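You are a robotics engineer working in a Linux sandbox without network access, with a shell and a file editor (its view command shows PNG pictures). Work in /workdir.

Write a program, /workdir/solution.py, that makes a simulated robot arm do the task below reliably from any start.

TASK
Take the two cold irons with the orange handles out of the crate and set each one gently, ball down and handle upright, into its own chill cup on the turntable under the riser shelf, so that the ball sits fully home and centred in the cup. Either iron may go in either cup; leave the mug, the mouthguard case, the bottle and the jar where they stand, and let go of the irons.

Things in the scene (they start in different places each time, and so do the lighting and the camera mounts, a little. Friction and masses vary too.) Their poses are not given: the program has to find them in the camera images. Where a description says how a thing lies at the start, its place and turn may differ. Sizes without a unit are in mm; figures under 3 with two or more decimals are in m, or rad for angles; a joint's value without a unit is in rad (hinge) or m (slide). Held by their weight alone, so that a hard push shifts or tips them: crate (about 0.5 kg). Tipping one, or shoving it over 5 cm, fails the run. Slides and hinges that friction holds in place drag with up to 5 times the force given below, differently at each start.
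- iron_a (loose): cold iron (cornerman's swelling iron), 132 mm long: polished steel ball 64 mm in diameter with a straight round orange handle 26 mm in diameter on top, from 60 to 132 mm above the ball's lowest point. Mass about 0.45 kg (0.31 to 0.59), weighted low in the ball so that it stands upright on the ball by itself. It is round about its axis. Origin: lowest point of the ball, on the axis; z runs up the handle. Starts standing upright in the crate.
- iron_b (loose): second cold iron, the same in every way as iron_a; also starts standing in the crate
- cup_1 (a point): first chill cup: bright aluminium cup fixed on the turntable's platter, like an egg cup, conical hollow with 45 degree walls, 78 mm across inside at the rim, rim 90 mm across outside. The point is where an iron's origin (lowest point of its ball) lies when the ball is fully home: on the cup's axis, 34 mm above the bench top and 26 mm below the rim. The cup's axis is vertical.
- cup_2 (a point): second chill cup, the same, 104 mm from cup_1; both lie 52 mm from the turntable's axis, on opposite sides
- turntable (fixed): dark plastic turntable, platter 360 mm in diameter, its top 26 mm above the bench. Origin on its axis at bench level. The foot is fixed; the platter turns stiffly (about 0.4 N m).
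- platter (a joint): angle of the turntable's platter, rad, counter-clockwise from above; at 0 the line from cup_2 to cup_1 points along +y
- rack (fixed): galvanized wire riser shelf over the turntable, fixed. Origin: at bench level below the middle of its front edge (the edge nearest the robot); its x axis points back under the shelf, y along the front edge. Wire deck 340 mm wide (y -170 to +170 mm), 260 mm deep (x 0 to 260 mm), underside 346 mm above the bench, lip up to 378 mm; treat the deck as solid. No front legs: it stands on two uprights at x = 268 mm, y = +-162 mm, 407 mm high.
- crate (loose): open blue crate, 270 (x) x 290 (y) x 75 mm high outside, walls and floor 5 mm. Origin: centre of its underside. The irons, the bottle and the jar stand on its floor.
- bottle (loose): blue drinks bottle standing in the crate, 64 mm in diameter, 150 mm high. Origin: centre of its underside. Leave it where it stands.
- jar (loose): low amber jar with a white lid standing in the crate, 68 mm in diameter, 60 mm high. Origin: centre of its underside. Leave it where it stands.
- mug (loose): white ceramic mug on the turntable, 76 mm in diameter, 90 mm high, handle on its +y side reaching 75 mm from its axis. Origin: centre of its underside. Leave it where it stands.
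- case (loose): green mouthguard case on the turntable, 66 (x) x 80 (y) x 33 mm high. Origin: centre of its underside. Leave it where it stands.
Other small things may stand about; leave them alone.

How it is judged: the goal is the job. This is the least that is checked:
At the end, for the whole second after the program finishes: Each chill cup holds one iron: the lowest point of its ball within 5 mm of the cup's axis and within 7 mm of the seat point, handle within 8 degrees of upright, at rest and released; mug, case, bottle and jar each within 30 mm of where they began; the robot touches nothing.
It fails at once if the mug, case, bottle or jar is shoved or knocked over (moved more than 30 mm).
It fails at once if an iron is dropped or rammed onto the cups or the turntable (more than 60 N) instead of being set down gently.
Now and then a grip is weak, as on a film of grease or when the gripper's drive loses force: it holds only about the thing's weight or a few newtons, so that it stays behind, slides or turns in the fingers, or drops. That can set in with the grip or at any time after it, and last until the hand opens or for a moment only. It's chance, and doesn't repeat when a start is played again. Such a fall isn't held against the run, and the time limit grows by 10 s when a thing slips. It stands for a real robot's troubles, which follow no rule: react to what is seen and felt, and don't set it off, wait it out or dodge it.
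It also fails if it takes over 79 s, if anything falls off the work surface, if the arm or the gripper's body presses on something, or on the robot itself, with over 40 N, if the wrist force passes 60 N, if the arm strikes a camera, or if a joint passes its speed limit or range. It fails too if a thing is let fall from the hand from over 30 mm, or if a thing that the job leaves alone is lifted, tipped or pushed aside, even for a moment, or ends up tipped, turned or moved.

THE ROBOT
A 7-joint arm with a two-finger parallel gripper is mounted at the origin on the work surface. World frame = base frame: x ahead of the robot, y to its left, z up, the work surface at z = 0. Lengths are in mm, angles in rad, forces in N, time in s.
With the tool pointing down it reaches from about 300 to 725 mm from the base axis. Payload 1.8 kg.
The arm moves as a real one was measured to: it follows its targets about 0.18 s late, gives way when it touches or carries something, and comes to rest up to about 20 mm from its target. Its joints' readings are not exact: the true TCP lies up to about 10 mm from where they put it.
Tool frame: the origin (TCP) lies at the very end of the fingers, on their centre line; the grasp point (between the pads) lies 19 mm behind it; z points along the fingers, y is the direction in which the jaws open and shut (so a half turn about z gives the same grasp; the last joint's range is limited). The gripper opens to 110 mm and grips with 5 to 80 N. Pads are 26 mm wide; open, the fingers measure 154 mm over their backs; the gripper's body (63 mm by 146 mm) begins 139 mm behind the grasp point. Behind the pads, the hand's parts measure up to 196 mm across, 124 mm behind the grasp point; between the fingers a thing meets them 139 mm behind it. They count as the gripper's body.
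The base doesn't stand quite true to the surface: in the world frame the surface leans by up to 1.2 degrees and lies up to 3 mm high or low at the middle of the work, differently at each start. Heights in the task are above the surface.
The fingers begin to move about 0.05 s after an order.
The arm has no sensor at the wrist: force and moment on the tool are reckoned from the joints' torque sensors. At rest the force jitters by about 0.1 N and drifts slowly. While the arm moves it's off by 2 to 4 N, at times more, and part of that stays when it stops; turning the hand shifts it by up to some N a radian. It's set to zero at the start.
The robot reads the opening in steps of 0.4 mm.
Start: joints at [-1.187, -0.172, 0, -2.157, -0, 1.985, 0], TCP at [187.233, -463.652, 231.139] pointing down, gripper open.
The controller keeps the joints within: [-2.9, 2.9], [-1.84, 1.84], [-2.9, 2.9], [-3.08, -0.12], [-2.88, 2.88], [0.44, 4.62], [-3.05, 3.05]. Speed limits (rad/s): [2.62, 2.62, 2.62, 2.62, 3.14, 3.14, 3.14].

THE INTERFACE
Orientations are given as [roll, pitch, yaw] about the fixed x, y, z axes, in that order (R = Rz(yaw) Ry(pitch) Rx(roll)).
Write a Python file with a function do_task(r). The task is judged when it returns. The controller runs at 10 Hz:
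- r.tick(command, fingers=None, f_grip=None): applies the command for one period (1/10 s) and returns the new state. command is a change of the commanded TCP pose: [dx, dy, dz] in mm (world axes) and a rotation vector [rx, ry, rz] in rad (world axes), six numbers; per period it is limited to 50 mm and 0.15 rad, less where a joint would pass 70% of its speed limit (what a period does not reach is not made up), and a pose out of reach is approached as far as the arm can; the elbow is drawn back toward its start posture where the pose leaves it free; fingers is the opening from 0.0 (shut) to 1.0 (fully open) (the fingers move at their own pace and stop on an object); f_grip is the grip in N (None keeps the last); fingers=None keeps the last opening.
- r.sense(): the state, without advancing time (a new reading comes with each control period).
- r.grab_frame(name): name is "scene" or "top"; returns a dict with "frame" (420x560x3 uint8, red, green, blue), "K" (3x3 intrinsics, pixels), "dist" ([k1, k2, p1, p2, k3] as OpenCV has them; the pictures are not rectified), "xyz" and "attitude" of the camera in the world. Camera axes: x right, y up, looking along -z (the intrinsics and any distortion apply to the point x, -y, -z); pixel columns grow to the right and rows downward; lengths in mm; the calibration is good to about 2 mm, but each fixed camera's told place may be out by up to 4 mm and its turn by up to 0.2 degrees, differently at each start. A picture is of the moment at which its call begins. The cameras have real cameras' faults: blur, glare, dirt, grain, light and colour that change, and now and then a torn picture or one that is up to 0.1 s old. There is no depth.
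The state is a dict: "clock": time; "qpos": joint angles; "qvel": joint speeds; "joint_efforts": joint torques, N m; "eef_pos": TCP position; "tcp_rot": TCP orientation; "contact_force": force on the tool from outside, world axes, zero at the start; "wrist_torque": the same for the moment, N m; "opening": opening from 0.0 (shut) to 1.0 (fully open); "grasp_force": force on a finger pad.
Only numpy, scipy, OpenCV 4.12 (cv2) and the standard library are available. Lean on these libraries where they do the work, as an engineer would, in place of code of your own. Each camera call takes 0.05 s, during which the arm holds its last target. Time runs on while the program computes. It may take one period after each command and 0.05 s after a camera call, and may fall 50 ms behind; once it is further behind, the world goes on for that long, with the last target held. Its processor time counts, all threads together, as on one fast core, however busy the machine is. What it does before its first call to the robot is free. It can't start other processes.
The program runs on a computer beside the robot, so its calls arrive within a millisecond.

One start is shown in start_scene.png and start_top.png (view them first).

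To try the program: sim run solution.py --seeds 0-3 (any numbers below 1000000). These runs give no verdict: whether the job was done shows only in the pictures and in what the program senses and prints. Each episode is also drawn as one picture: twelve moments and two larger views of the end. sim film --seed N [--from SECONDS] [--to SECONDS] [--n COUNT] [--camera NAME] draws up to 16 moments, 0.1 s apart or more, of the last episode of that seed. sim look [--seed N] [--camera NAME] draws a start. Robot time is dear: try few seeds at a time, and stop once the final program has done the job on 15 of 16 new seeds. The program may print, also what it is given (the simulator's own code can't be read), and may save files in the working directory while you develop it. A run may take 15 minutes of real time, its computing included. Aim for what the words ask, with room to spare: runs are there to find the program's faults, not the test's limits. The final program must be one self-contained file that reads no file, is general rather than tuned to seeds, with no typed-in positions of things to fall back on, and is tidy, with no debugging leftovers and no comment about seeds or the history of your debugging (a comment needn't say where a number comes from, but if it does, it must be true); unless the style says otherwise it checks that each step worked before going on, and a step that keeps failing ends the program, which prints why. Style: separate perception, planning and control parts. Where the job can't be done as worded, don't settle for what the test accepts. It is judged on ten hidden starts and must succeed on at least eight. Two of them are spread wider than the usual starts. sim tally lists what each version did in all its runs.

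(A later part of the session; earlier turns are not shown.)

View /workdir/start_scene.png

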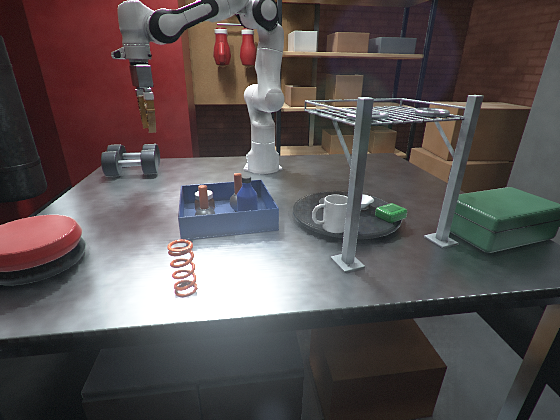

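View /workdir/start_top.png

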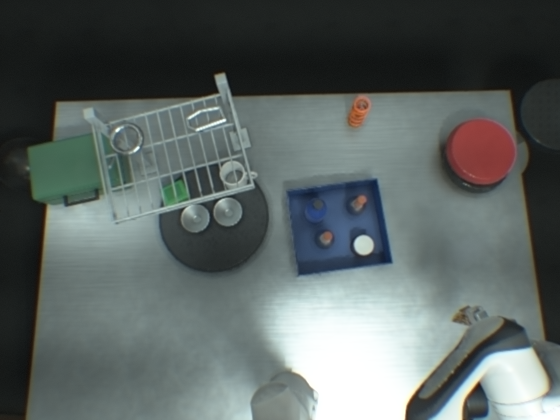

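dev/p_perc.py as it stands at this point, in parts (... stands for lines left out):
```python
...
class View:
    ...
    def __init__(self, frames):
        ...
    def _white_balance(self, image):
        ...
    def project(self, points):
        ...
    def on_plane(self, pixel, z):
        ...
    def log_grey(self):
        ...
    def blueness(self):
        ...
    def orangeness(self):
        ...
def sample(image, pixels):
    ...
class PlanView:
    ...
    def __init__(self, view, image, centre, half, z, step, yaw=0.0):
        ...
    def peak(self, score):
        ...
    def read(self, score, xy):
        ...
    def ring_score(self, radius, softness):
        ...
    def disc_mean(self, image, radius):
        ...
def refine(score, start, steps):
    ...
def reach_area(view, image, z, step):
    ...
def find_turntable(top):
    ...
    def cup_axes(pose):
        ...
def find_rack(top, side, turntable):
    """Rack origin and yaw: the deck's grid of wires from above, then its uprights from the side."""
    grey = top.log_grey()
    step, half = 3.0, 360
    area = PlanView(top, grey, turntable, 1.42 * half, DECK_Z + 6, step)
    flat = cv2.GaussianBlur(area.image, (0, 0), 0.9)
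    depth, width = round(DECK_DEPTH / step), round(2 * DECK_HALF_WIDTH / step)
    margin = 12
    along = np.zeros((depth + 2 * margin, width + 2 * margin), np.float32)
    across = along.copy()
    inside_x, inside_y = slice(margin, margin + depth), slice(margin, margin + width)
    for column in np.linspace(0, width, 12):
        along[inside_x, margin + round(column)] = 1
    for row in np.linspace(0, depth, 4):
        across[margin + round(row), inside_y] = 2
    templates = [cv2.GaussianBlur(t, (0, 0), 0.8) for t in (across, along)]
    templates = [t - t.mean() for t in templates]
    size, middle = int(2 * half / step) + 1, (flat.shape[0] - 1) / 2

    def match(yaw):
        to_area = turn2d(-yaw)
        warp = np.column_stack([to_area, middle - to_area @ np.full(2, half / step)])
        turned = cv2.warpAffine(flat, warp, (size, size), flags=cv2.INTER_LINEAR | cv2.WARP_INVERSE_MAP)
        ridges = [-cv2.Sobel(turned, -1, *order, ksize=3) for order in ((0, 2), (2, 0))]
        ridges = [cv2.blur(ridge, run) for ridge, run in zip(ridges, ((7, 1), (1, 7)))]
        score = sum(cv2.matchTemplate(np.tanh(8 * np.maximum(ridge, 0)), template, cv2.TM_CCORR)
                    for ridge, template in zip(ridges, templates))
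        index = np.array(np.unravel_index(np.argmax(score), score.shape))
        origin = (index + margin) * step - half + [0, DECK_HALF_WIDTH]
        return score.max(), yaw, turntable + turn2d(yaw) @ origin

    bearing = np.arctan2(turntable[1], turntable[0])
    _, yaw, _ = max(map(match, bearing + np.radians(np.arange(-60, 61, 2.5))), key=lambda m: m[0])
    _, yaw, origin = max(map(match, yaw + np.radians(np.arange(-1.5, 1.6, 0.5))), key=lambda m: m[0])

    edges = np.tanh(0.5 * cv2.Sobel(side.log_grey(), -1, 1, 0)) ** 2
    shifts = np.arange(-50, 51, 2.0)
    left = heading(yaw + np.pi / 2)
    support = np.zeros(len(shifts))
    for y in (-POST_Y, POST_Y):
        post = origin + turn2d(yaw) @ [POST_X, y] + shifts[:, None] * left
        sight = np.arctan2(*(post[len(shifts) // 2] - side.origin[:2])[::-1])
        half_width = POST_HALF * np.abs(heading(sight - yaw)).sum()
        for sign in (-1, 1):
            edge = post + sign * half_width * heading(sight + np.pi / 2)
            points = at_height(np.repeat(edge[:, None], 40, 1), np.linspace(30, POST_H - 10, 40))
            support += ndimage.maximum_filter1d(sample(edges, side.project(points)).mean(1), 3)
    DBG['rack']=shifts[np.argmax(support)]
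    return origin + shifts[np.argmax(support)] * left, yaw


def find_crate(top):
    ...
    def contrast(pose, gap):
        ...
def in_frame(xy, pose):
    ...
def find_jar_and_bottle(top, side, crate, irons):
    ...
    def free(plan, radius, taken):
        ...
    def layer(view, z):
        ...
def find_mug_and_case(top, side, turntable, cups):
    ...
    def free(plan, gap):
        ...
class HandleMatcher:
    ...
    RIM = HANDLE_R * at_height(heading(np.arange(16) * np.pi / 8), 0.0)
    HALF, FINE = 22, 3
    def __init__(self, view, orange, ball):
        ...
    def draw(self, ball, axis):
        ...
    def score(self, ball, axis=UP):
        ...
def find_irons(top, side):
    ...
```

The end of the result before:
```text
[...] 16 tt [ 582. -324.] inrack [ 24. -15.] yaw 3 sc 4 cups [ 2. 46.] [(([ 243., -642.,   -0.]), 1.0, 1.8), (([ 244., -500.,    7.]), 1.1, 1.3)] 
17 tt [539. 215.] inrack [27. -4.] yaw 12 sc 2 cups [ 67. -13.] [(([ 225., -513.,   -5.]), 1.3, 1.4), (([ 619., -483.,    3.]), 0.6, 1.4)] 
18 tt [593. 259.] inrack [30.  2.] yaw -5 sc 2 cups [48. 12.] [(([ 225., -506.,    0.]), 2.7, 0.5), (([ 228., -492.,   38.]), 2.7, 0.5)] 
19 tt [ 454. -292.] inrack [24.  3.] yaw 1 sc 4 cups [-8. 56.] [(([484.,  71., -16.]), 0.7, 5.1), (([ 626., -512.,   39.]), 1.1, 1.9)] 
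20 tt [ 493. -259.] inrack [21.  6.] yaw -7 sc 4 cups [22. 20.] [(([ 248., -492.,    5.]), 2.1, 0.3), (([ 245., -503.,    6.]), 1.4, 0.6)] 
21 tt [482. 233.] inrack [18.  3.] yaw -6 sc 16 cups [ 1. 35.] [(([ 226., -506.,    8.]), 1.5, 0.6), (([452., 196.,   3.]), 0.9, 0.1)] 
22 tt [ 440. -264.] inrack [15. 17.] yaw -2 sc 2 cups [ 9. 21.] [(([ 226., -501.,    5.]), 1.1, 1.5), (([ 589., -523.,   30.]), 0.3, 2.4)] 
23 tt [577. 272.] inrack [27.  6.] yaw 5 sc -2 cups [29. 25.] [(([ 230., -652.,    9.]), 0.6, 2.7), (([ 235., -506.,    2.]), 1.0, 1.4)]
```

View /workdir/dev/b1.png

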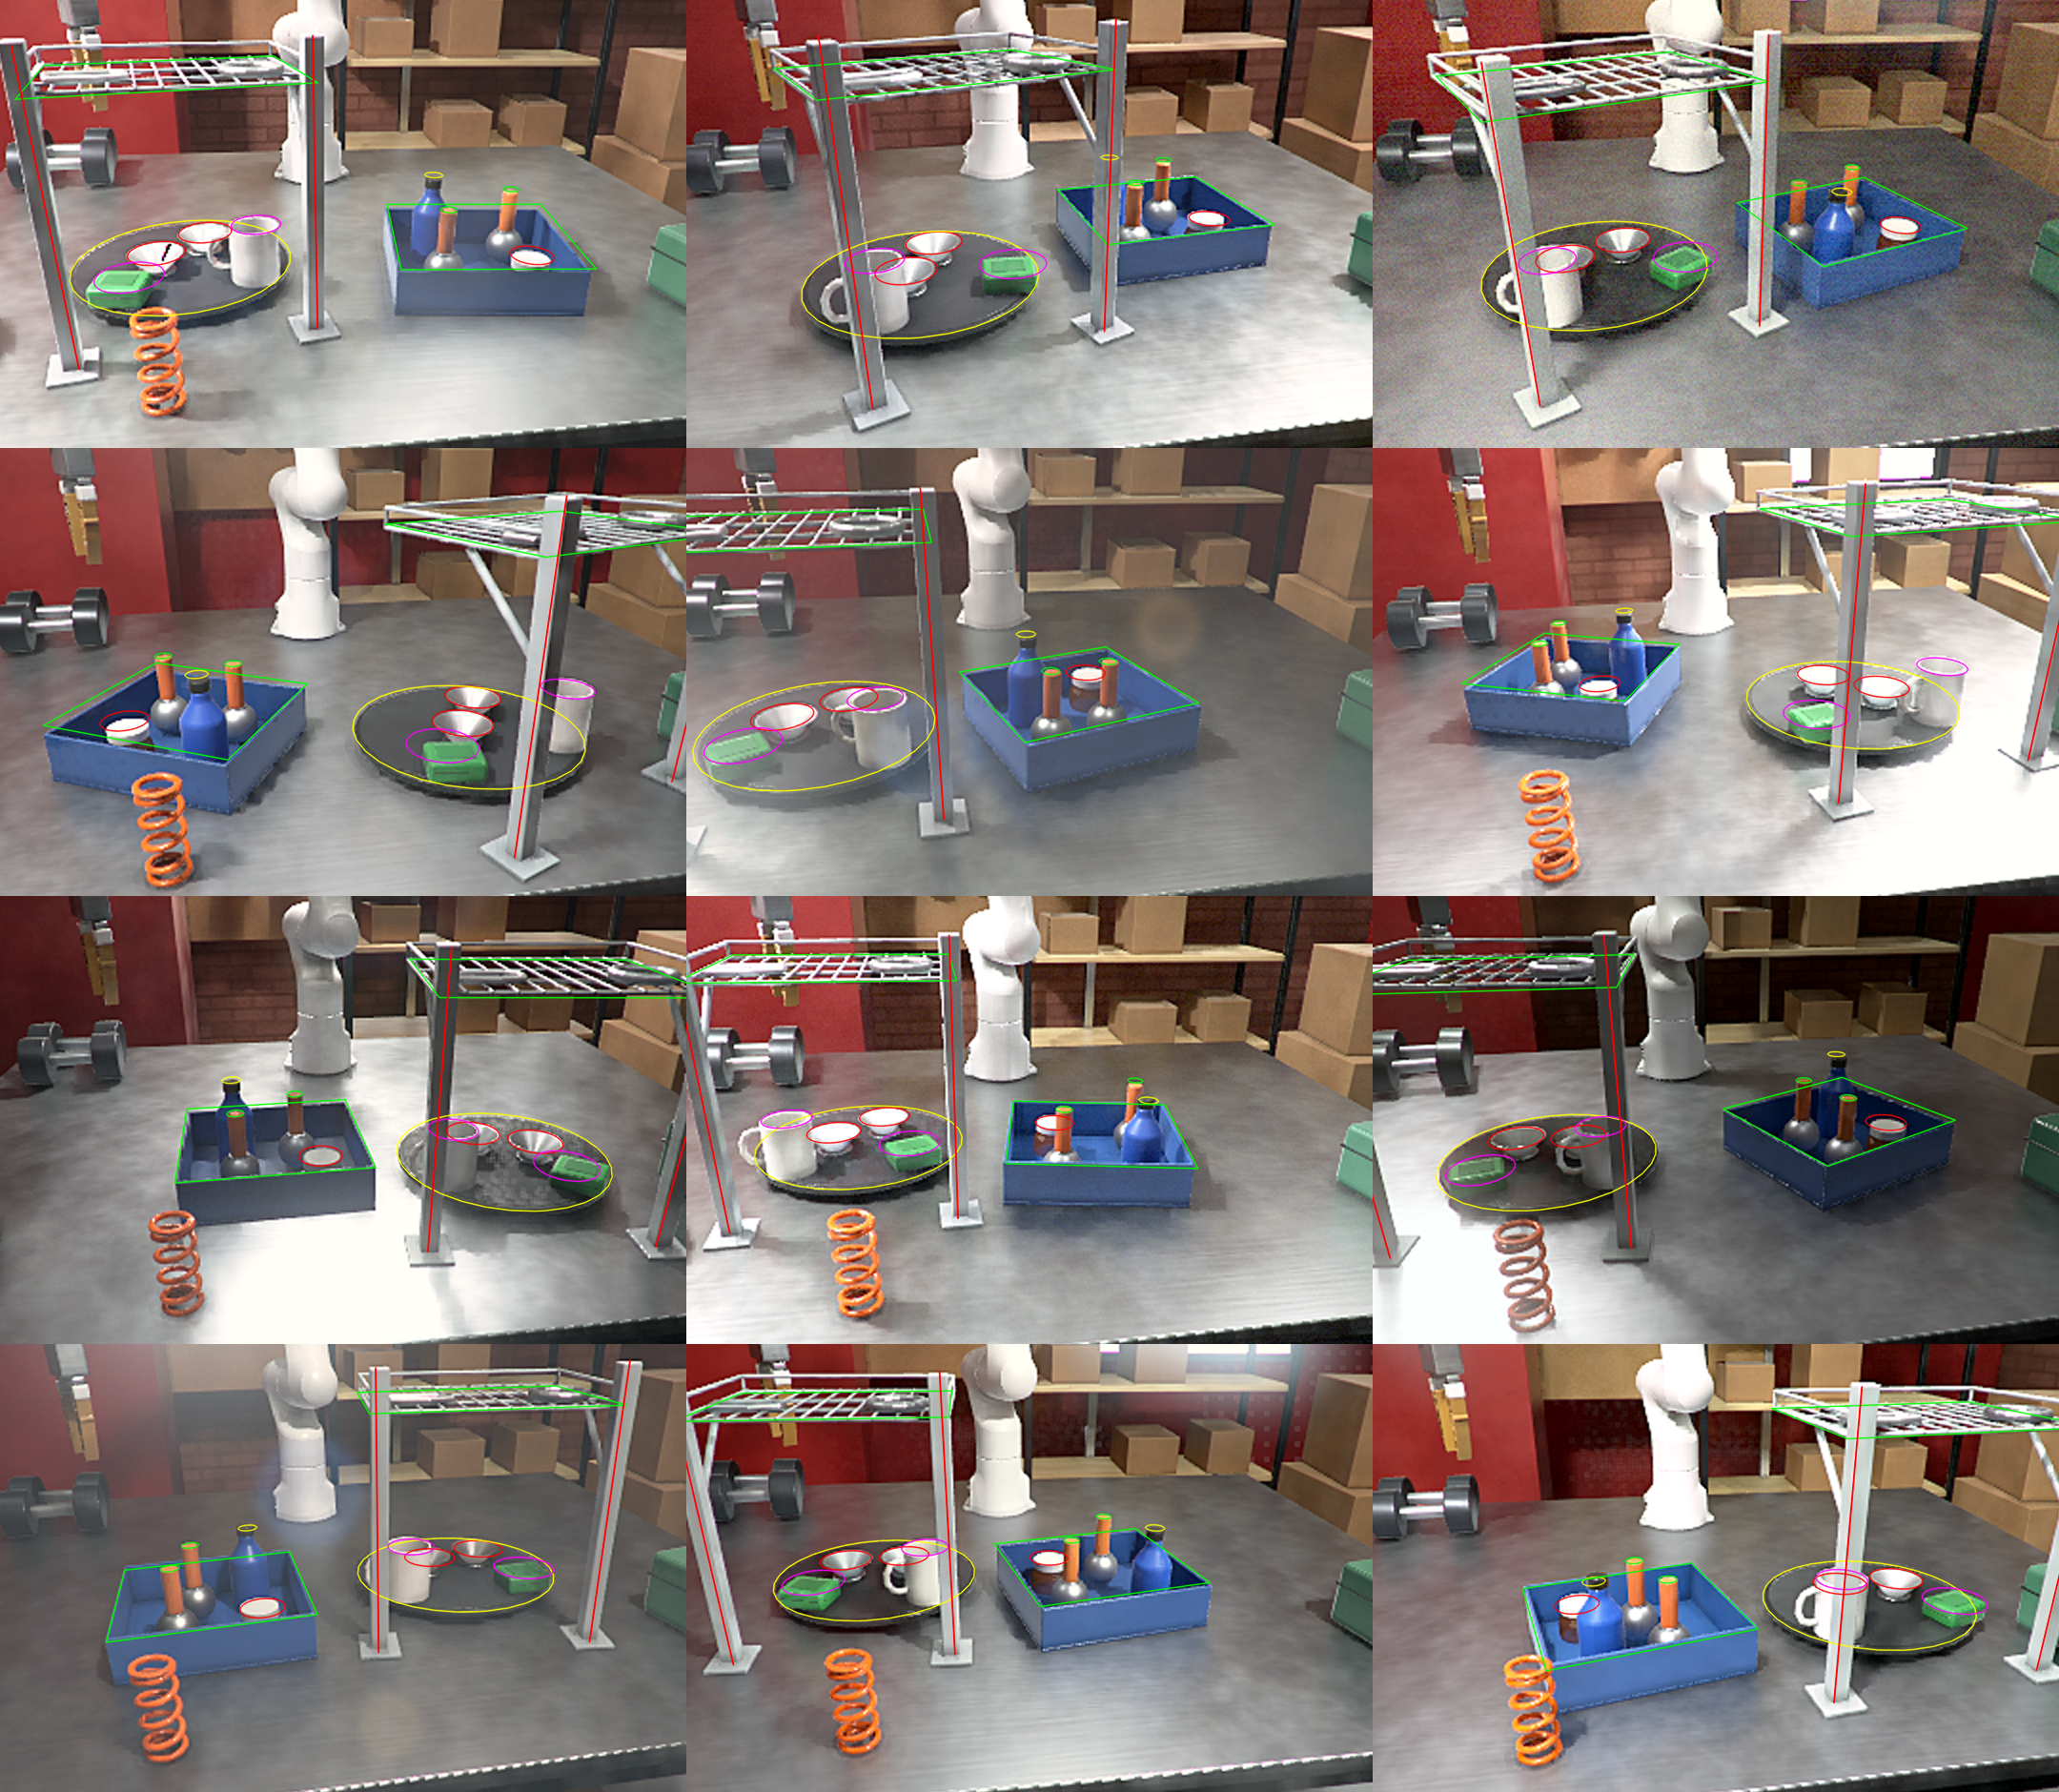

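```bash
cd /workdir/dev; python3 - <<'E'
s=open('p_perc.py').read()
s=s.replace("    DBG['rack']=shifts[np.argmax(support)]\n","")
s+='''
@dataclass
class Scene:
    """Where the things that stay put are; crate and rack are (origin, yaw)."""
    turntable: np.ndarray
    cups: np.ndarray
    rack: tuple
    crate: tuple
    bottle: np.ndarray
    jar: np.ndarray
    mug: np.ndarray
    case: np.ndarray


def survey(top, side):
    """The scene at the start, and the two irons in the crate."""
    turntable, cups = find_turntable(top)
    crate = find_crate(top)
    irons = [f[1] for f in find_irons(top, side) if np.all(np.abs(in_frame(f[1][:2], crate)) < CRATE_HALF)][:2]
    if len(irons) < 2:
        raise Failure("two irons are not to be seen in the crate")
    jar, bottle = find_jar_and_bottle(top, side, crate, [iron[:2] for iron in irons])
    mug, case = find_mug_and_case(top, side, turntable, cups)
    return Scene(turntable, cups, find_rack(top, side, turntable), crate, bottle, jar, mug, case), irons


'''
open('p_perc.py','w').write(s)
E
cat > p_plan.py <<'E'
# -------------------------------------------------------------------- planning
# A pose is (x, y, z, azimuth, tilt): the grasp point, the compass direction the
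# fingers lean toward, and their angle from straight down. The jaws stay level.

LINKS = [(0, 333, 0), (0, 0, -1), (0, 316, 1), (82.5, 0, 1), (-82.5, 384, -1), (0, 0, 1), (88, 0, 1)]
WRIST_TO_GRASP, GRASP_TO_TCP = 329.3, 19.0
JOINT_LOW = np.array([-2.9, -1.84, -2.9, -3.08, -2.88, 0.44, -3.05])
JOINT_HIGH = np.array([2.9, 1.84, 2.9, -0.12, 2.88, 4.62, 3.05])
REST_POSTURE = np.array([-1.187, -0.172, 0, -2.157, 0, 1.985, 0])
JAW_GAP = 66.0           # opening while the fingers are round a handle
GRIP_HEIGHT = 106.0      # grasp point above the iron's lowest point
HOVER = 42.0             # lowest point of the ball above its seat, before setting down
TILTS = np.radians([25, 30, 35, 40, 45, 50, 55])

# Spheres (x, y, z, radius) that cover the hand and wrist, about the grasp point in tool axes.
FINGER_SPHERES = np.array([(0, side * (JAW_GAP / 2 + out), z, r) for side in (-1, 1) for out, z, r in
                           [(6, 8, 15), (8, -16, 15), (10, -42, 17), (12, -70, 18), (14, -98, 20), (22, -126, 24)]])
BODY_SPHERES = np.array([(0, y, z, 39) for y in (-45, 0, 45) for z in (-160, -198)]
                        + [(0, 0, -245, 48), (0, 0, -295, 52), (0, 0, -340, 56), (0, 0, -380, 52), (52, 52, -245, 30)])
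IRON_SPHERES = np.array([(0, 0, h - GRIP_HEIGHT, r) for h, r in [(BALL_R, BALL_R), (85, 15), (120, 15)]])


def tool_axes(pose):
    """Rotation matrices of the tool for poses (..., 5)."""
    out, cos, sin = heading(pose[..., 3]), np.cos(pose[..., 4]), np.sin(pose[..., 4])
    x, z = at_height(out * cos[..., None], sin), at_height(out * sin[..., None], -cos)
    return np.stack([x, np.cross(z, x), z], -1)


def link_frames(q):
    """Origins (n, 7, 3) and axes (n, 7, 3, 3) of the arm's links for joint angles (n, 7)."""
    x, y, z = np.broadcast_to(np.eye(3)[:, None], (3, len(q), 3))
    origin, origins, axes = np.zeros((len(q), 3)), [], []
    for (a, d, twist), cos, sin in zip(LINKS, np.cos(q.T)[..., None], np.sin(q.T)[..., None]):
        if twist:
            y, z = twist * z, -twist * y
        origin = origin + a * x + d * z
        x, y = cos * x + sin * y, cos * y - sin * x
        origins.append(origin)
        axes.append(np.stack([x, y, z], -1))
    return np.stack(origins, 1), np.stack(axes, 1)


def follow(q, poses):
    """Joint angles (n, m, 7) along n paths of m poses, and by how far each pose is missed."""
    scale = 300.0
    q = np.broadcast_to(q, (len(poses), 7)).copy()
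    wanted, track, misses = tool_axes(poses), [], []
    for k in range(poses.shape[1]):
        for pull in (0.5, 0.3, 0.0):
            origins, axes = link_frames(q)
            tool, hinges = axes[:, 6], axes[..., 2]
            grasp = origins[:, 6] + WRIST_TO_GRASP * tool[..., 2]
            turn = 0.5 * np.cross(tool, wanted[:, k], axis=1).sum(2)
            error = np.hstack([(poses[:, k, :3] - grasp) / scale, turn])
            jt = np.concatenate([np.cross(hinges, grasp[:, None] - origins) / scale, hinges], 2)
            j = jt.transpose(0, 2, 1)
            home = pull * (REST_POSTURE - q)[..., None]
            step = home + jt @ np.linalg.solve(j @ jt + 1e-4 * np.eye(6), error[..., None] - j @ home)
            q = np.clip(q + np.clip(step[..., 0], -0.4, 0.4), JOINT_LOW, JOINT_HIGH)
        track.append(q)
        misses.append(np.linalg.norm(error, axis=1) * scale)
    return np.stack(track, 1), np.stack(misses, 1)


def to_polar(pose):
    polar = np.array(pose, float)
    polar[..., 0], polar[..., 1] = np.hypot(pose[..., 0], pose[..., 1]), np.arctan2(pose[..., 1], pose[..., 0])
    return polar


def between(a, b, share):
    """Poses part way from a to b, sweeping round the base as the arm does."""
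    a, b = to_polar(a), to_polar(b)
    pose = a + (b - a) * share
    pose[..., :2] = pose[..., :1] * heading(pose[..., 1])
    return pose


def trace(waypoints, counts):
    """Poses along paths of waypoints (n, w, 5), so many per leg."""
    return np.concatenate([between(waypoints[:, i, None], waypoints[:, i + 1, None],
                                   np.arange(1, count + 1)[:, None] / count)
                           for i, count in enumerate(counts)], 1)


def shifted(pose, offset):
    pose = np.array(pose, float)
    pose[..., :3] += offset
    return pose


def box_gap(points, frame, centre, half):
    """Distance from points to a box that is square to a level frame."""
    (x0, y0), yaw = frame
    x, y, c, s = points[0] - float(x0), points[1] - float(y0), float(np.cos(yaw)), float(np.sin(yaw))
    over = [np.abs(v - float(m)) - float(h) for v, m, h in zip((c * x + s * y, c * y - s * x, points[2]), centre, half)]
    return np.sqrt(sum(np.maximum(o, 0) ** 2 for o in over)) + np.minimum(np.maximum.reduce(over), 0)


def column_gap(points, xy, radius, top):
    """Distance from points to an upright cylinder that stands on the bench."""
    side = np.sqrt((points[0] - float(xy[0])) ** 2 + (points[1] - float(xy[1])) ** 2) - float(radius)
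    above = points[2] - float(top)
    return np.sqrt(np.maximum(side, 0) ** 2 + np.maximum(above, 0) ** 2) + np.minimum(np.maximum(side, above), 0)


class Obstacles:
    """The scene as simple solids, with the irons that are not being handled."""

    def __init__(self, scene, irons):
        self.scene = scene
        self.keepers = [(scene.bottle, BOTTLE_R, CRATE_WALL + BOTTLE_H), (scene.jar, JAR_R, CRATE_WALL + JAR_H),
                        (scene.mug, MUG_R + 12, PLATTER_Z + MUG_H), (scene.case, CASE_R, PLATTER_Z + CASE_H)]
        for iron in irons:
            self.keepers += [(iron[:2], BALL_R, iron[2] + 2 * BALL_R), (iron[:2], HANDLE_R + 3, iron[2] + IRON_H)]

    def rack_gap(self, points):
        rack = self.scene.rack
        deck = box_gap(points, rack, (DECK_DEPTH / 2, 0, (DECK_Z + DECK_LIP_Z) / 2),
                       (DECK_DEPTH / 2, DECK_HALF_WIDTH + 5, (DECK_LIP_Z - DECK_Z) / 2))
        posts = [box_gap(points, rack, (POST_X, y, POST_H / 2), (POST_HALF, POST_HALF, POST_H / 2))
                 for y in (-POST_Y, POST_Y)]
        return np.minimum.reduce([deck, *posts])

    def keeper_gap(self, points):
        return np.minimum.reduce([column_gap(points, *column) for column in self.keepers])

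    def ground_gap(self, points):
        """Distance to the crate's walls, the cups and the platter."""
        outline = box_gap(points, self.scene.crate, (0, 0, 0), (*(CRATE_HALF - CRATE_WALL / 2), 1e4))
        walls = np.hypot(outline, np.maximum(points[2] - CRATE_H, 0)) - CRATE_WALL / 2
        cups = [column_gap(points, cup, CUP_R, CUP_RIM_Z) for cup in self.scene.cups]
        return np.minimum.reduce([walls, column_gap(points, self.scene.turntable, PLATTER_R, PLATTER_Z), *cups])


def coordinates(points):
    return np.ascontiguousarray(np.moveaxis(points, -1, 0), np.float32)


def least(gaps):
    return gaps.reshape(len(gaps), -1).min(1)


def shortfall(have, want):
    """Cost of a margin: none at the wanted size, 1 at half of it, and steep below that."""
    lack = 2 * np.maximum(1 - have / want, 0)
    return lack ** 2 + 4 * np.maximum(lack - 1.2, 0) ** 2 * 10


def hand_cost(obstacles, poses):
    """Cost per path of the hand coming near things."""
    axes = tool_axes(poses)

    def place(spheres):
        return coordinates(poses[..., None, :3] + spheres[:, :3] @ np.swapaxes(axes, -1, -2))

    low = np.vstack([FINGER_SPHERES, BODY_SPHERES[:3 * 2]])
    high = np.vstack([FINGER_SPHERES[2:6], FINGER_SPHERES[8:], BODY_SPHERES])
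    tips = FINGER_SPHERES[[0, 6]]
    return (shortfall(least(obstacles.keeper_gap(place(low)) - low[:, 3]), 34)
            + shortfall(least(obstacles.ground_gap(place(tips)) - tips[:, 3]), 16)
            + shortfall(least(obstacles.rack_gap(place(high)) - high[:, 3]), 44))


def arm_cost(obstacles, q, misses):
    """Cost per path of the arm nearing its limits, the rack or itself."""
    origins, axes = (v.reshape(q.shape[:2] + v.shape[1:]) for v in link_frames(q.reshape(-1, 7)))
    shoulder, upper, elbow, wrist, flange = (origins[:, :, i] for i in (1, 2, 3, 4, 6))
    forearm, bulge, tool = axes[:, :, 4, :, 2], axes[:, :, 4, :, 1], axes[:, :, 6, :, 2]
    outer = np.stack([wrist, wrist + 70 * bulge, wrist - 110 * forearm + 65 * bulge,
                      flange - 35 * tool, flange + 70 * tool, flange + 150 * tool], 2)
    inner = np.stack([wrist - 250 * forearm, elbow], 2)
    rack = obstacles.rack_gap(coordinates(np.concatenate([outer, inner], 2))) - 62
    trunk = column_gap(coordinates(outer), (0, 0), 80, 390) - 58
    upper_arm = distance(outer, ((shoulder + upper) / 2)[:, :, None]) - 125
    return (shortfall(least(rack), 44) + shortfall(least(np.minimum(trunk, upper_arm)), 50)
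            + shortfall(least(np.minimum(q - JOINT_LOW, JOINT_HIGH - q)), 0.24)
            + (misses.max(1) / 12) ** 2)


@dataclass
class Visit:
    """A pose at which the hand grips or lets go, and the clear pose it comes from or leaves to."""
    cost: float
    pose: np.ndarray
    clear: np.ndarray


def plan_visits(obstacles, iron, rise):
    """For each tilt, the best way to have the hand at an iron standing at the given point.

    The hand must also be able to rise from there by the given height.
    """
    bearing = np.arctan2(iron[1], iron[0])
    swings = np.radians(np.arange(-105, 106, 15))
    tilt, swing = (v.ravel() for v in np.meshgrid(TILTS, swings, indexing="ij"))
    pose = np.column_stack([np.tile(iron + GRIP_HEIGHT * UP, (len(tilt), 1)), bearing + swing, tilt])
    risen = shifted(pose, rise * UP)
    back = shifted(pose, -65 / np.cos(tilt)[:, None] * tool_axes(pose)[..., 2])
    clear = risen if rise > 65 else back
    neutral = np.tile([*(500 * heading(bearing)), 250, bearing, 0], (len(pose), 1))
    poses = trace(np.stack([neutral, risen, pose, clear], 1), (6, 3, 3))
    q, misses = follow(np.append(bearing, REST_POSTURE[1:]), poses)
    cost = (hand_cost(obstacles, poses[:, 5:]) + arm_cost(obstacles, q[:, 5:], misses[:, 6:])
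            + 0.15 * swing ** 2 + 0.3 * tilt ** 2)
    best = cost.reshape(len(TILTS), -1).argmin(1) + np.arange(len(TILTS)) * len(swings)
    return [Visit(cost[i], pose[i], clear[i]) for i in best]


def load_cost(obstacles, poses):
    """Cost per path of the carried iron coming near things, or passing over what it could fall on."""
    points = coordinates(poses[..., None, :3] + IRON_SPHERES[:, :3])
    ball = points[..., 0]
    over = np.minimum.reduce([column_gap(ball, xy, radius, 1e4) for xy, radius, _ in obstacles.keepers]) - BALL_R
    return (shortfall(least(obstacles.keeper_gap(points) - IRON_SPHERES[:, 3]), 30)
            + shortfall(least(obstacles.ground_gap(ball) - BALL_R), 36)
            + 1.5 * np.clip(1 - over / 25, 0, 1).mean(1) + (ball[2].mean(1) / 300) ** 2)


def plan_route(obstacles, q, start, goal, loaded):
    """Waypoints from start to goal by two via poses, improved over a few rounds of sampling."""
    random = np.random.default_rng(0)
    ends = to_polar(np.array([start, goal]))
    mean = ends[0] + (ends[1] - ends[0]) * np.array([[0.33], [0.67]])
    spread = np.array([70, 0.14, 45, 0.3, 0 if loaded else 0.15])
    for shrink in (1.0, 0.7, 0.4):
        vias = mean + random.normal(size=(90, 2, 5)) * spread * shrink
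        vias[0] = mean
        vias[..., :2] = vias[..., :1] * heading(vias[..., 1])
        paths = np.concatenate([np.tile(start, (90, 1, 1)), vias, np.tile(goal, (90, 1, 1))], 1)
        poses = trace(paths, (7, 7, 7))
        cost = hand_cost(obstacles, poses) + 0.6 * leg_lengths(paths).sum(1) / 500
        if loaded:
            cost += load_cost(obstacles, poses)
        short = np.argsort(cost)[:40]
        cost = cost[short] + arm_cost(obstacles, *follow(q, poses[short]))
        best = paths[short[np.argmin(cost)]]
        mean = to_polar(best[1:3])
    return best, cost.min()


def leg_lengths(waypoints):
    """Length of each leg, with turning counted as the way the wrist goes."""
    step = np.diff(waypoints, axis=-2)
    return np.linalg.norm(step * [1, 1, 1, 300, 300], axis=-1)


def lift_height(obstacles, iron):
    """How far to raise an iron before carrying it off: clear of the crate's rim, or of the cups."""
    sheltered = np.all(np.abs(in_frame(iron[:2], obstacles.scene.rack) - [DECK_DEPTH / 2, 0])
                       < [DECK_DEPTH / 2 + 90, DECK_HALF_WIDTH + 20])
    return CUP_SEAT_Z + HOVER - iron[2] + 20 * 0 if sheltered else CRATE_H + 45 - iron[2]


def plan_move(scene, irons, others, cups):
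    """The iron to fetch next, its cup, and the visits to both, made at one tilt."""
    depth = in_frame(np.array(cups), scene.rack)[:, 0]
    cup = cups[int(np.argmax(depth))]
    options = []
    for i, iron in enumerate(irons):
        obstacles = Obstacles(scene, irons[:i] + irons[i + 1:] + others)
        if i == 0:
            places = plan_visits(obstacles, at_height(cup, CUP_SEAT_Z), HOVER)
        picks = plan_visits(obstacles, iron, lift_height(obstacles, iron))
        options += [(pick.cost + place.cost, iron, pick, place, obstacles) for pick, place in zip(picks, places)]
    cost, iron, pick, place, obstacles = min(options, key=lambda option: option[0])
    return cost, iron, cup, pick, place, obstacles


E
cat > tpl.py <<'E'
import sys,time,pickle
exec(open('p_head.py').read()+open('p_perc.py').read()+open('p_plan.py').read())
np.set_printoptions(precision=2,suppress=True,linewidth=200)
for s in range(int(sys.argv[1]),int(sys.argv[2])):
    d=pickle.load(open(f's{s}.pkl','rb'))
    scene,irons=survey(View(d['top']),View(d['scene']))
    cups=list(scene.cups);done=[];q=REST_POSTURE;at=np.array([187,-463,250,-1.187,0])
    while irons:
        t=time.process_time()
        c,iron,cup,pick,place,ob=plan_move(scene,irons,done,cups);t1=time.process_time()
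        w,c1=plan_route(Obstacles(scene,irons+done),q,at,pick.clear,False)
        q=follow(q,trace(w[None],(7,7,7)))[0][0,-1];qa=q
        w2,c2=plan_route(ob,q,pick.clear,shifted(place.pose,HOVER*UP),True)
        q=follow(q,trace(w2[None],(7,7,7)))[0][0,-1]
        sw=lambda p:np.degrees(p[3]-np.arctan2(p[1],p[0]))
        print(s,'tilt %.0f pick r%.0f sw %.0f c%.1f place r%.0f sw %.0f c%.1f routes %.1f %.1f t %.2f %.2f'%(np.degrees(pick.pose[4]),np.hypot(*iron[:2]),sw(pick.pose),pick.cost,np.hypot(*cup),sw(place.pose),place.cost,c1,c2,t1-t,time.process_time()-t1),qa,q,np.round(w2[:,2]-106))
        irons=[i for i in irons if i is not iron];cups=[c for c in cups if c is not cup];done.append(at_height(cup,34.));at=place.clear
E
OMP_NUM_THREADS=1 python3 tpl.py 0 24
```

```text
0 tilt 55 pick r489 sw -45 c0.4 place r687 sw -45 c0.9 routes 0.8 5.3 t 0.06 0.21 [-0.8  -1.04  1.3  -2.84  0.2   2.79  1.12] [-1.18 -1.07  1.76 -2.25  0.45  2.89  0.93] [120.  93.  95.  76.]
0 tilt 30 pick r606 sw 30 c0.1 place r660 sw -15 c0.1 routes 0.6 2.1 t 0.04 0.19 [-0.57 -0.14  0.26 -2.35  0.64  2.57 -1.09] [-0.46  0.1   1.01 -2.28 -0.64  2.79  0.8 ] [120. 118. 118.  76.]
1 tilt 55 pick r651 sw -15 c0.3 place r680 sw 60 c1.2 routes 1.2 9.0 t 0.06 0.20 [-1.04 -0.42  1.57 -2.64  0.11  3.51  0.45] [-0.69  0.9  -0.2  -1.22 -1.94  4.43  1.11] [120. 156.  92.  76.]
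1 tilt 30 pick r611 sw 15 c0.1 place r665 sw 30 c0.1 routes 0.8 88.7 t 0.04 0.19 [-1.94 -0.84  1.53 -1.91 -1.76  4.34  1.83] [-2.9  -1.07  1.68 -1.62 -1.54  4.54  1.62] [120.  59. 131.  76.]
2 tilt 50 pick r501 sw -45 c0.4 place r622 sw -45 c0.3 routes 0.7 2.2 t 0.06 0.18 [-1.04 -0.93  1.22 -2.78  0.15  2.77  1.07] [-1.17 -0.92  1.65 -2.44  0.37  2.88  0.93] [120. 104. 118.  76.]
2 tilt 40 pick r605 sw 15 c0.2 place r658 sw -30 c0.2 routes 0.7 2.3 t 0.04 0.19 [ 0.36 -0.26 -0.61 -2.6   0.45  3.05 -0.74] [-1.21 -0.51  1.69 -2.39  0.15  2.99  0.66] [120. 129. 190.  76.]
3 tilt 55 pick r581 sw -30 c0.3 place r675 sw 45 c0.8 routes 1.1 3.6 t 0.06 0.18 [-0.68 -0.77  1.4  -2.76  0.25  3.22  0.77] [-0.77  0.61  0.02 -1.74 -1.86  4.08  0.98] [120.  99.  97.  76.]
3 tilt 35 pick r679 sw 15 c0.1 place r648 sw 15 c0.1 routes 0.6 2.6 t 0.04 0.18 [ 0.59  0.38 -0.51 -1.64 -2.44  3.85  2.25] [ 0.09  0.38 -0.88 -1.92 -2.1   3.8   1.89] [120. 103. 140.  76.]
4 tilt 40 pick r635 sw 30 c0.2 place r663 sw -15 c0.2 routes 0.7 2.1 t 0.06 0.18 [-0.75 -0.09  0.15 -2.36  1.    2.67 -1.44] [-1.53 -0.27  1.75 -2.46  0.03  3.16  0.39] [120. 123. 123.  76.]
4 tilt 40 pick r519 sw 30 c0.2 place r700 sw -30 c0.2 routes 1.4 2.4 t 0.04 0.18 [-0.14 -0.51 -0.48 -2.76  0.59  2.81 -1.18] [-1.45 -0.61  1.85 -2.23  0.41  2.93  0.46] [120. 184.  94.  76.]
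5 tilt 55 pick r591 sw -45 c0.4 place r646 sw 15 c1.6 routes 1.0 21.2 t 0.06 0.18 [-0.91 -0.98  1.5  -2.55  0.28  2.86  1.02] [-1.14  0.2   0.29 -2.57 -0.76  3.77  0.26] [120. 138. 125.  76.]
5 tilt 30 pick r566 sw 15 c0.1 place r542 sw 30 c0.2 routes 0.8 3.1 t 0.04 0.18 [-1.91 -0.71  1.44 -2.09 -1.85  4.24  1.77] [-0.87  0.13  0.03 -2.06 -2.52  3.82  1.88] [120. 158. 100.  76.]
6 tilt 55 pick r522 sw 45 c0.4 place r537 sw 30 c1.9 routes 0.8 4.1 t 0.06 0.19 [ 0.47 -0.85 -1.23 -2.75  0.27  2.83 -1.44] [-0.43 -0.38  0.76 -2.74  1.83  2.32 -2.2 ] [120. 219. 131.  76.]
6 tilt 30 pick r579 sw 0 c0.1 place r471 sw 15 c0.9 routes 0.8 2.7 t 0.04 0.19 [-0.54 -0.29  0.43 -2.56  0.3   2.8  -0.22] [ 0.09 -0.54  0.33 -2.85  0.81  2.74 -0.93] [120.  70. 118.  76.]
7 tilt 45 pick r678 sw -15 c0.2 place r563 sw 45 c0.3 routes 1.2 4.8 t 0.06 0.19 [-1.22 -0.29  1.55 -2.45 -0.08  3.19  0.49] [ 0.88 -0.76 -1.44 -2.6  -0.13  2.85 -1.06] [120.  92. 166.  76.]
7 tilt 45 pick r602 sw -30 c0.2 place r621 sw 45 c0.3 routes 1.0 4.4 t 0.04 0.19 [-0.7  -0.59  1.29 -2.6   0.14  3.02  0.69] [-0.86  0.03  0.23 -2.32  1.19  2.45 -1.92] [120. 205. 138.  76.]
8 tilt 45 pick r524 sw -30 c0.3 place r562 sw -30 c0.3 routes 0.6 2.2 t 0.06 0.18 [-1.05 -0.7   0.99 -2.83  0.09  2.99  0.75] [-0.77 -0.61  1.33 -2.75  0.17  3.13  0.74] [120.  85. 163.  76.]
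8 tilt 40 pick r650 sw 45 c0.8 place r597 sw -30 c0.3 routes 1.0 4.6 t 0.04 0.19 [ 1.09 -0.62 -1.57 -2.25 -0.09  2.67 -0.95] [-0.76 -0.51  1.4  -2.59  0.12  3.02  0.69] [120. 129. 210.  76.]
9 tilt 45 pick r505 sw -60 c0.4 place r564 sw 30 c0.2 routes 1.0 6.2 t 0.06 0.19 [-0.52 -0.97  1.32 -2.54  0.26  2.44  1.15] [-0.93  0.12  0.06 -2.37 -1.79  3.8   0.99] [120. 108.  84.  76.]
9 tilt 40 pick r603 sw 15 c0.2 place r607 sw 30 c0.2 routes 0.8 3.9 t 0.04 0.19 [-1.53 -0.49  1.52 -2.21 -1.72  4.    1.55] [-0.85  0.24 -0.09 -2.07 -2.09  3.79  1.42] [120. 112. 147.  76.]
10 tilt 55 pick r466 sw 45 c0.4 place r680 sw 15 c1.4 routes 1.1 9.3 t 0.06 0.18 [-0.36 -0.47  0.02 -2.79  1.27  2.18 -2.12] [-0.75  0.1   0.24 -2.27  2.23  2.88 -2.42] [120. 119.  86.  76.]
10 tilt 30 pick r474 sw 30 c0.1 place r577 sw 15 c0.1 routes 0.8 2.1 t 0.04 0.19 [-0.01 -0.57  0.21 -2.73  0.73  2.47 -1.18] [-0.6  -0.18  0.12 -2.56  0.56  2.86 -0.76] [120. 100.  99.  76.]
11 tilt 55 pick r677 sw 15 c0.3 place r536 sw -45 c0.4 routes 0.8 3.5 t 0.06 0.18 [-0.76  0.    0.47 -2.29  2.03  2.92 -2.18] [-0.67 -1.03  1.56 -2.72  0.4   2.92  1.04] [120. 180.  99.  76.]
11 tilt 40 pick r684 sw 105 c1.7 place r554 sw -30 c0.2 routes 2.0 62.6 t 0.04 0.17 [-0.73  0.93  0.68 -0.89  0.12  1.43 -1.92] [-0.48 -0.65  1.35 -2.69  0.61  2.98  0.35] [120.  86.  45.  76.]
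12 tilt 55 pick r624 sw -30 c0.3 place r646 sw 30 c0.3 routes 1.3 10.6 t 0.06 0.18 [-0.78 -0.75  1.52 -2.62  0.26  3.22  0.74] [-1.25  0.36  0.32 -2.26 -1.47  3.81  0.64] [120. 172.  81.  76.]
12 tilt 35 pick r650 sw -15 c0.4 place r547 sw 30 c0.2 routes 1.1 2.7 t 0.04 0.18 [-0.78 -0.15  1.06 -2.4  -0.21  2.9   0.51] [-0.11 -0.28 -0.39 -2.64  0.77  2.8  -1.29] [120. 100. 195.  76.]
13 tilt 55 pick r518 sw -90 c0.6 place r674 sw 15 c1.6 routes 1.0 17.5 t 0.06 0.19 [-0.89 -1.28  1.54 -2.02  0.34  1.87  1.48] [-1.05  0.27  0.51 -2.5  -0.7   3.7   0.18] [120. 172. 108.  76.]
13 tilt 30 pick r582 sw 0 c0.2 place r570 sw 30 c0.1 routes 0.6 2.1 t 0.04 0.19 [-1.64 -0.86  1.38 -2.06 -1.84  4.22  2.11] [-2.53 -0.76  1.65 -2.06 -1.74  4.35  1.4 ] [120. 127. 127.  76.]
14 tilt 45 pick r522 sw 30 c0.2 place r638 sw 30 c0.3 routes 1.3 3.2 t 0.06 0.18 [-0.02 -0.47  0.39 -2.71  1.35  2.5  -1.73] [-0.8  -0.    0.33 -2.37  1.39  2.72 -1.83] [120. 191.  96.  76.]
14 tilt 40 pick r540 sw 15 c0.2 place r558 sw 30 c0.2 routes 0.6 2.4 t 0.04 0.19 [-0.32 -0.49  0.61 -2.69  1.27  2.72 -1.3 ] [-0.56 -0.22  0.2  -2.59  1.23  2.7  -1.67] [120. 201. 140.  76.]
15 tilt 55 pick r599 sw 0 c0.3 place r703 sw 0 c0.3 routes 0.8 2.3 t 0.06 0.18 [-0.7  -0.13  0.37 -2.83 -0.12  3.67  0.12] [-0.21  0.28  0.5  -2.49  0.21  3.71 -0.26] [120. 111.  79.  76.]
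15 tilt 30 pick r593 sw 15 c0.1 place r629 sw 0 c0.1 routes 0.6 2.1 t 0.04 0.18 [-0.65 -0.21  0.13 -2.48  0.44  2.74 -0.65] [-0.38 -0.06  0.73 -2.45  0.12  2.93 -0.09] [120. 104.  88.  76.]
16 tilt 50 pick r650 sw -30 c0.3 place r711 sw 30 c0.3 routes 1.0 3.3 t 0.06 0.18 [-1.19 -0.65  1.54 -2.5   0.19  3.11  0.71] [ 1.2  -0.71 -1.88 -2.31 -0.31  3.16 -0.65] [120. 202.  80.  76.]
16 tilt 35 pick r666 sw 0 c0.5 place r623 sw 30 c0.2 routes 0.7 2.8 t 0.04 0.18 [-0.53 -0.04  0.58 -2.37  0.08  2.95 -0.06] [-0.68 -0.03  0.15 -2.38  0.91  2.72 -1.37] [120.  97. 152.  76.]
17 tilt 55 pick r457 sw 75 c0.5 place r626 sw 15 c1.7 routes 0.8 5.4 t 0.06 0.17 [-1.   -0.1  -0.24 -2.39  0.91  1.79 -2.31] [-0.84 -0.17  1.23 -2.48  2.21  2.73 -2.28] [120.  98.  82.  76.]
17 tilt 30 pick r554 sw 0 c0.1 place r536 sw 0 c0.1 routes 1.0 2.4 t 0.04 0.17 [-0.79 -0.35  0.21 -2.64  0.19  2.81 -0.13] [-0.02 -0.33  0.42 -2.72  0.43  2.92 -0.31] [120.  88.  79.  76.]
18 tilt 50 pick r550 sw -30 c0.8 place r687 sw -30 c0.3 routes 0.7 2.1 t 0.06 0.19 [-1.06 -0.72  1.18 -2.81  0.14  3.11  0.78] [-1.19 -0.69  1.82 -2.39  0.29  3.18  0.67] [120. 109. 101.  76.]
18 tilt 35 pick r639 sw 15 c1.6 place r609 sw -30 c0.6 routes 0.7 2.8 t 0.04 0.17 [-0.57 -0.1   0.26 -2.4   0.63  2.84 -0.82] [-0.93 -0.41  1.41 -2.49  0.05  2.9   0.68] [120. 174. 129.  76.]
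19 tilt 55 pick r616 sw 0 c0.3 place r590 sw 30 c2.0 routes 2.0 11.4 t 0.06 0.18 [-0.56 -0.1   0.59 -2.78 -0.13  3.66  0.14] [-1.3   0.24  0.18 -2.47 -1.41  3.91  0.53] [120.  90.  69.  76.]
19 tilt 35 pick r542 sw 15 c0.1 place r491 sw 45 c0.2 routes 1.0 2.2 t 0.04 0.19 [-1.4  -0.47  1.27 -2.29 -1.91  4.01  1.66] [-1.09  0.11  0.08 -2.21 -2.3   3.95  1.29] [120.  99. 144.  76.]
20 tilt 45 pick r641 sw 15 c0.4 place r541 sw 30 c0.2 routes 1.3 4.8 t 0.06 0.18 [ 0.18 -0.1   0.23 -2.42  1.34  2.97 -1.47] [ 0.56 -0.63 -1.22 -2.81 -0.06  3.13 -0.83] [120. 113. 207.  76.]
20 tilt 45 pick r537 sw 45 c1.1 place r577 sw 30 c0.2 routes 1.1 3.9 t 0.04 0.18 [-0.36 -0.31  0.39 -2.54  1.19  2.27 -1.9 ] [ 0.57 -0.6  -1.38 -2.7  -0.12  3.14 -0.77] [120. 146. 193.  76.]
21 tilt 50 pick r700 sw 15 c0.6 place r526 sw -45 c0.3 routes 0.8 6.4 t 0.06 0.19 [-0.74  0.07  0.43 -2.22  1.62  3.   -1.78] [-0.67 -1.05  1.53 -2.7   0.66  2.82  0.78] [120. 183. 100.  76.]
21 tilt 35 pick r606 sw 105 c0.6 place r550 sw -30 c0.2 routes 4.6 7.2 t 0.04 0.18 [-1.05  0.48  0.49 -1.51  0.33  1.65 -2.09] [-0.4  -0.51  1.14 -2.67  0.2   2.91  0.59] [120. 202. 151.  76.]
22 tilt 45 pick r595 sw 15 c0.2 place r545 sw 30 c0.3 routes 3.6 17.0 t 0.06 0.18 [ 0.94 -0.36 -0.81 -2.69  0.51  3.21 -0.84] [ 0.36 -0.62 -1.25 -2.8  -0.09  3.13 -0.81] [120. 158. 127.  76.]
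22 tilt 40 pick r502 sw 30 c0.2 place r485 sw 45 c0.6 routes 1.3 2.7 t 0.04 0.18 [-0.02 -0.51  0.18 -2.74  1.07  2.57 -1.5 ] [-0.12 -0.44 -0.58 -2.74  0.76  2.62 -1.66] [120. 154. 153.  76.]
23 tilt 45 pick r636 sw 15 c0.2 place r660 sw -15 c0.2 routes 0.9 2.1 t 0.06 0.17 [-0.42 -0.11  0.27 -2.43  1.35  2.97 -1.48] [-1.17 -0.32  1.75 -2.53  0.01  3.32  0.46] [120. 160.  97.  76.]
23 tilt 45 pick r713 sw -15 c0.9 place r620 sw -15 c0.2 routes 1.1 2.0 t 0.04 0.18 [-1.93 -0.32  1.86 -2.33  0.09  3.16  0.35] [-1.   -0.32  1.47 -2.66  0.07  3.35  0.41] [120. 104.  91.  76.]
```

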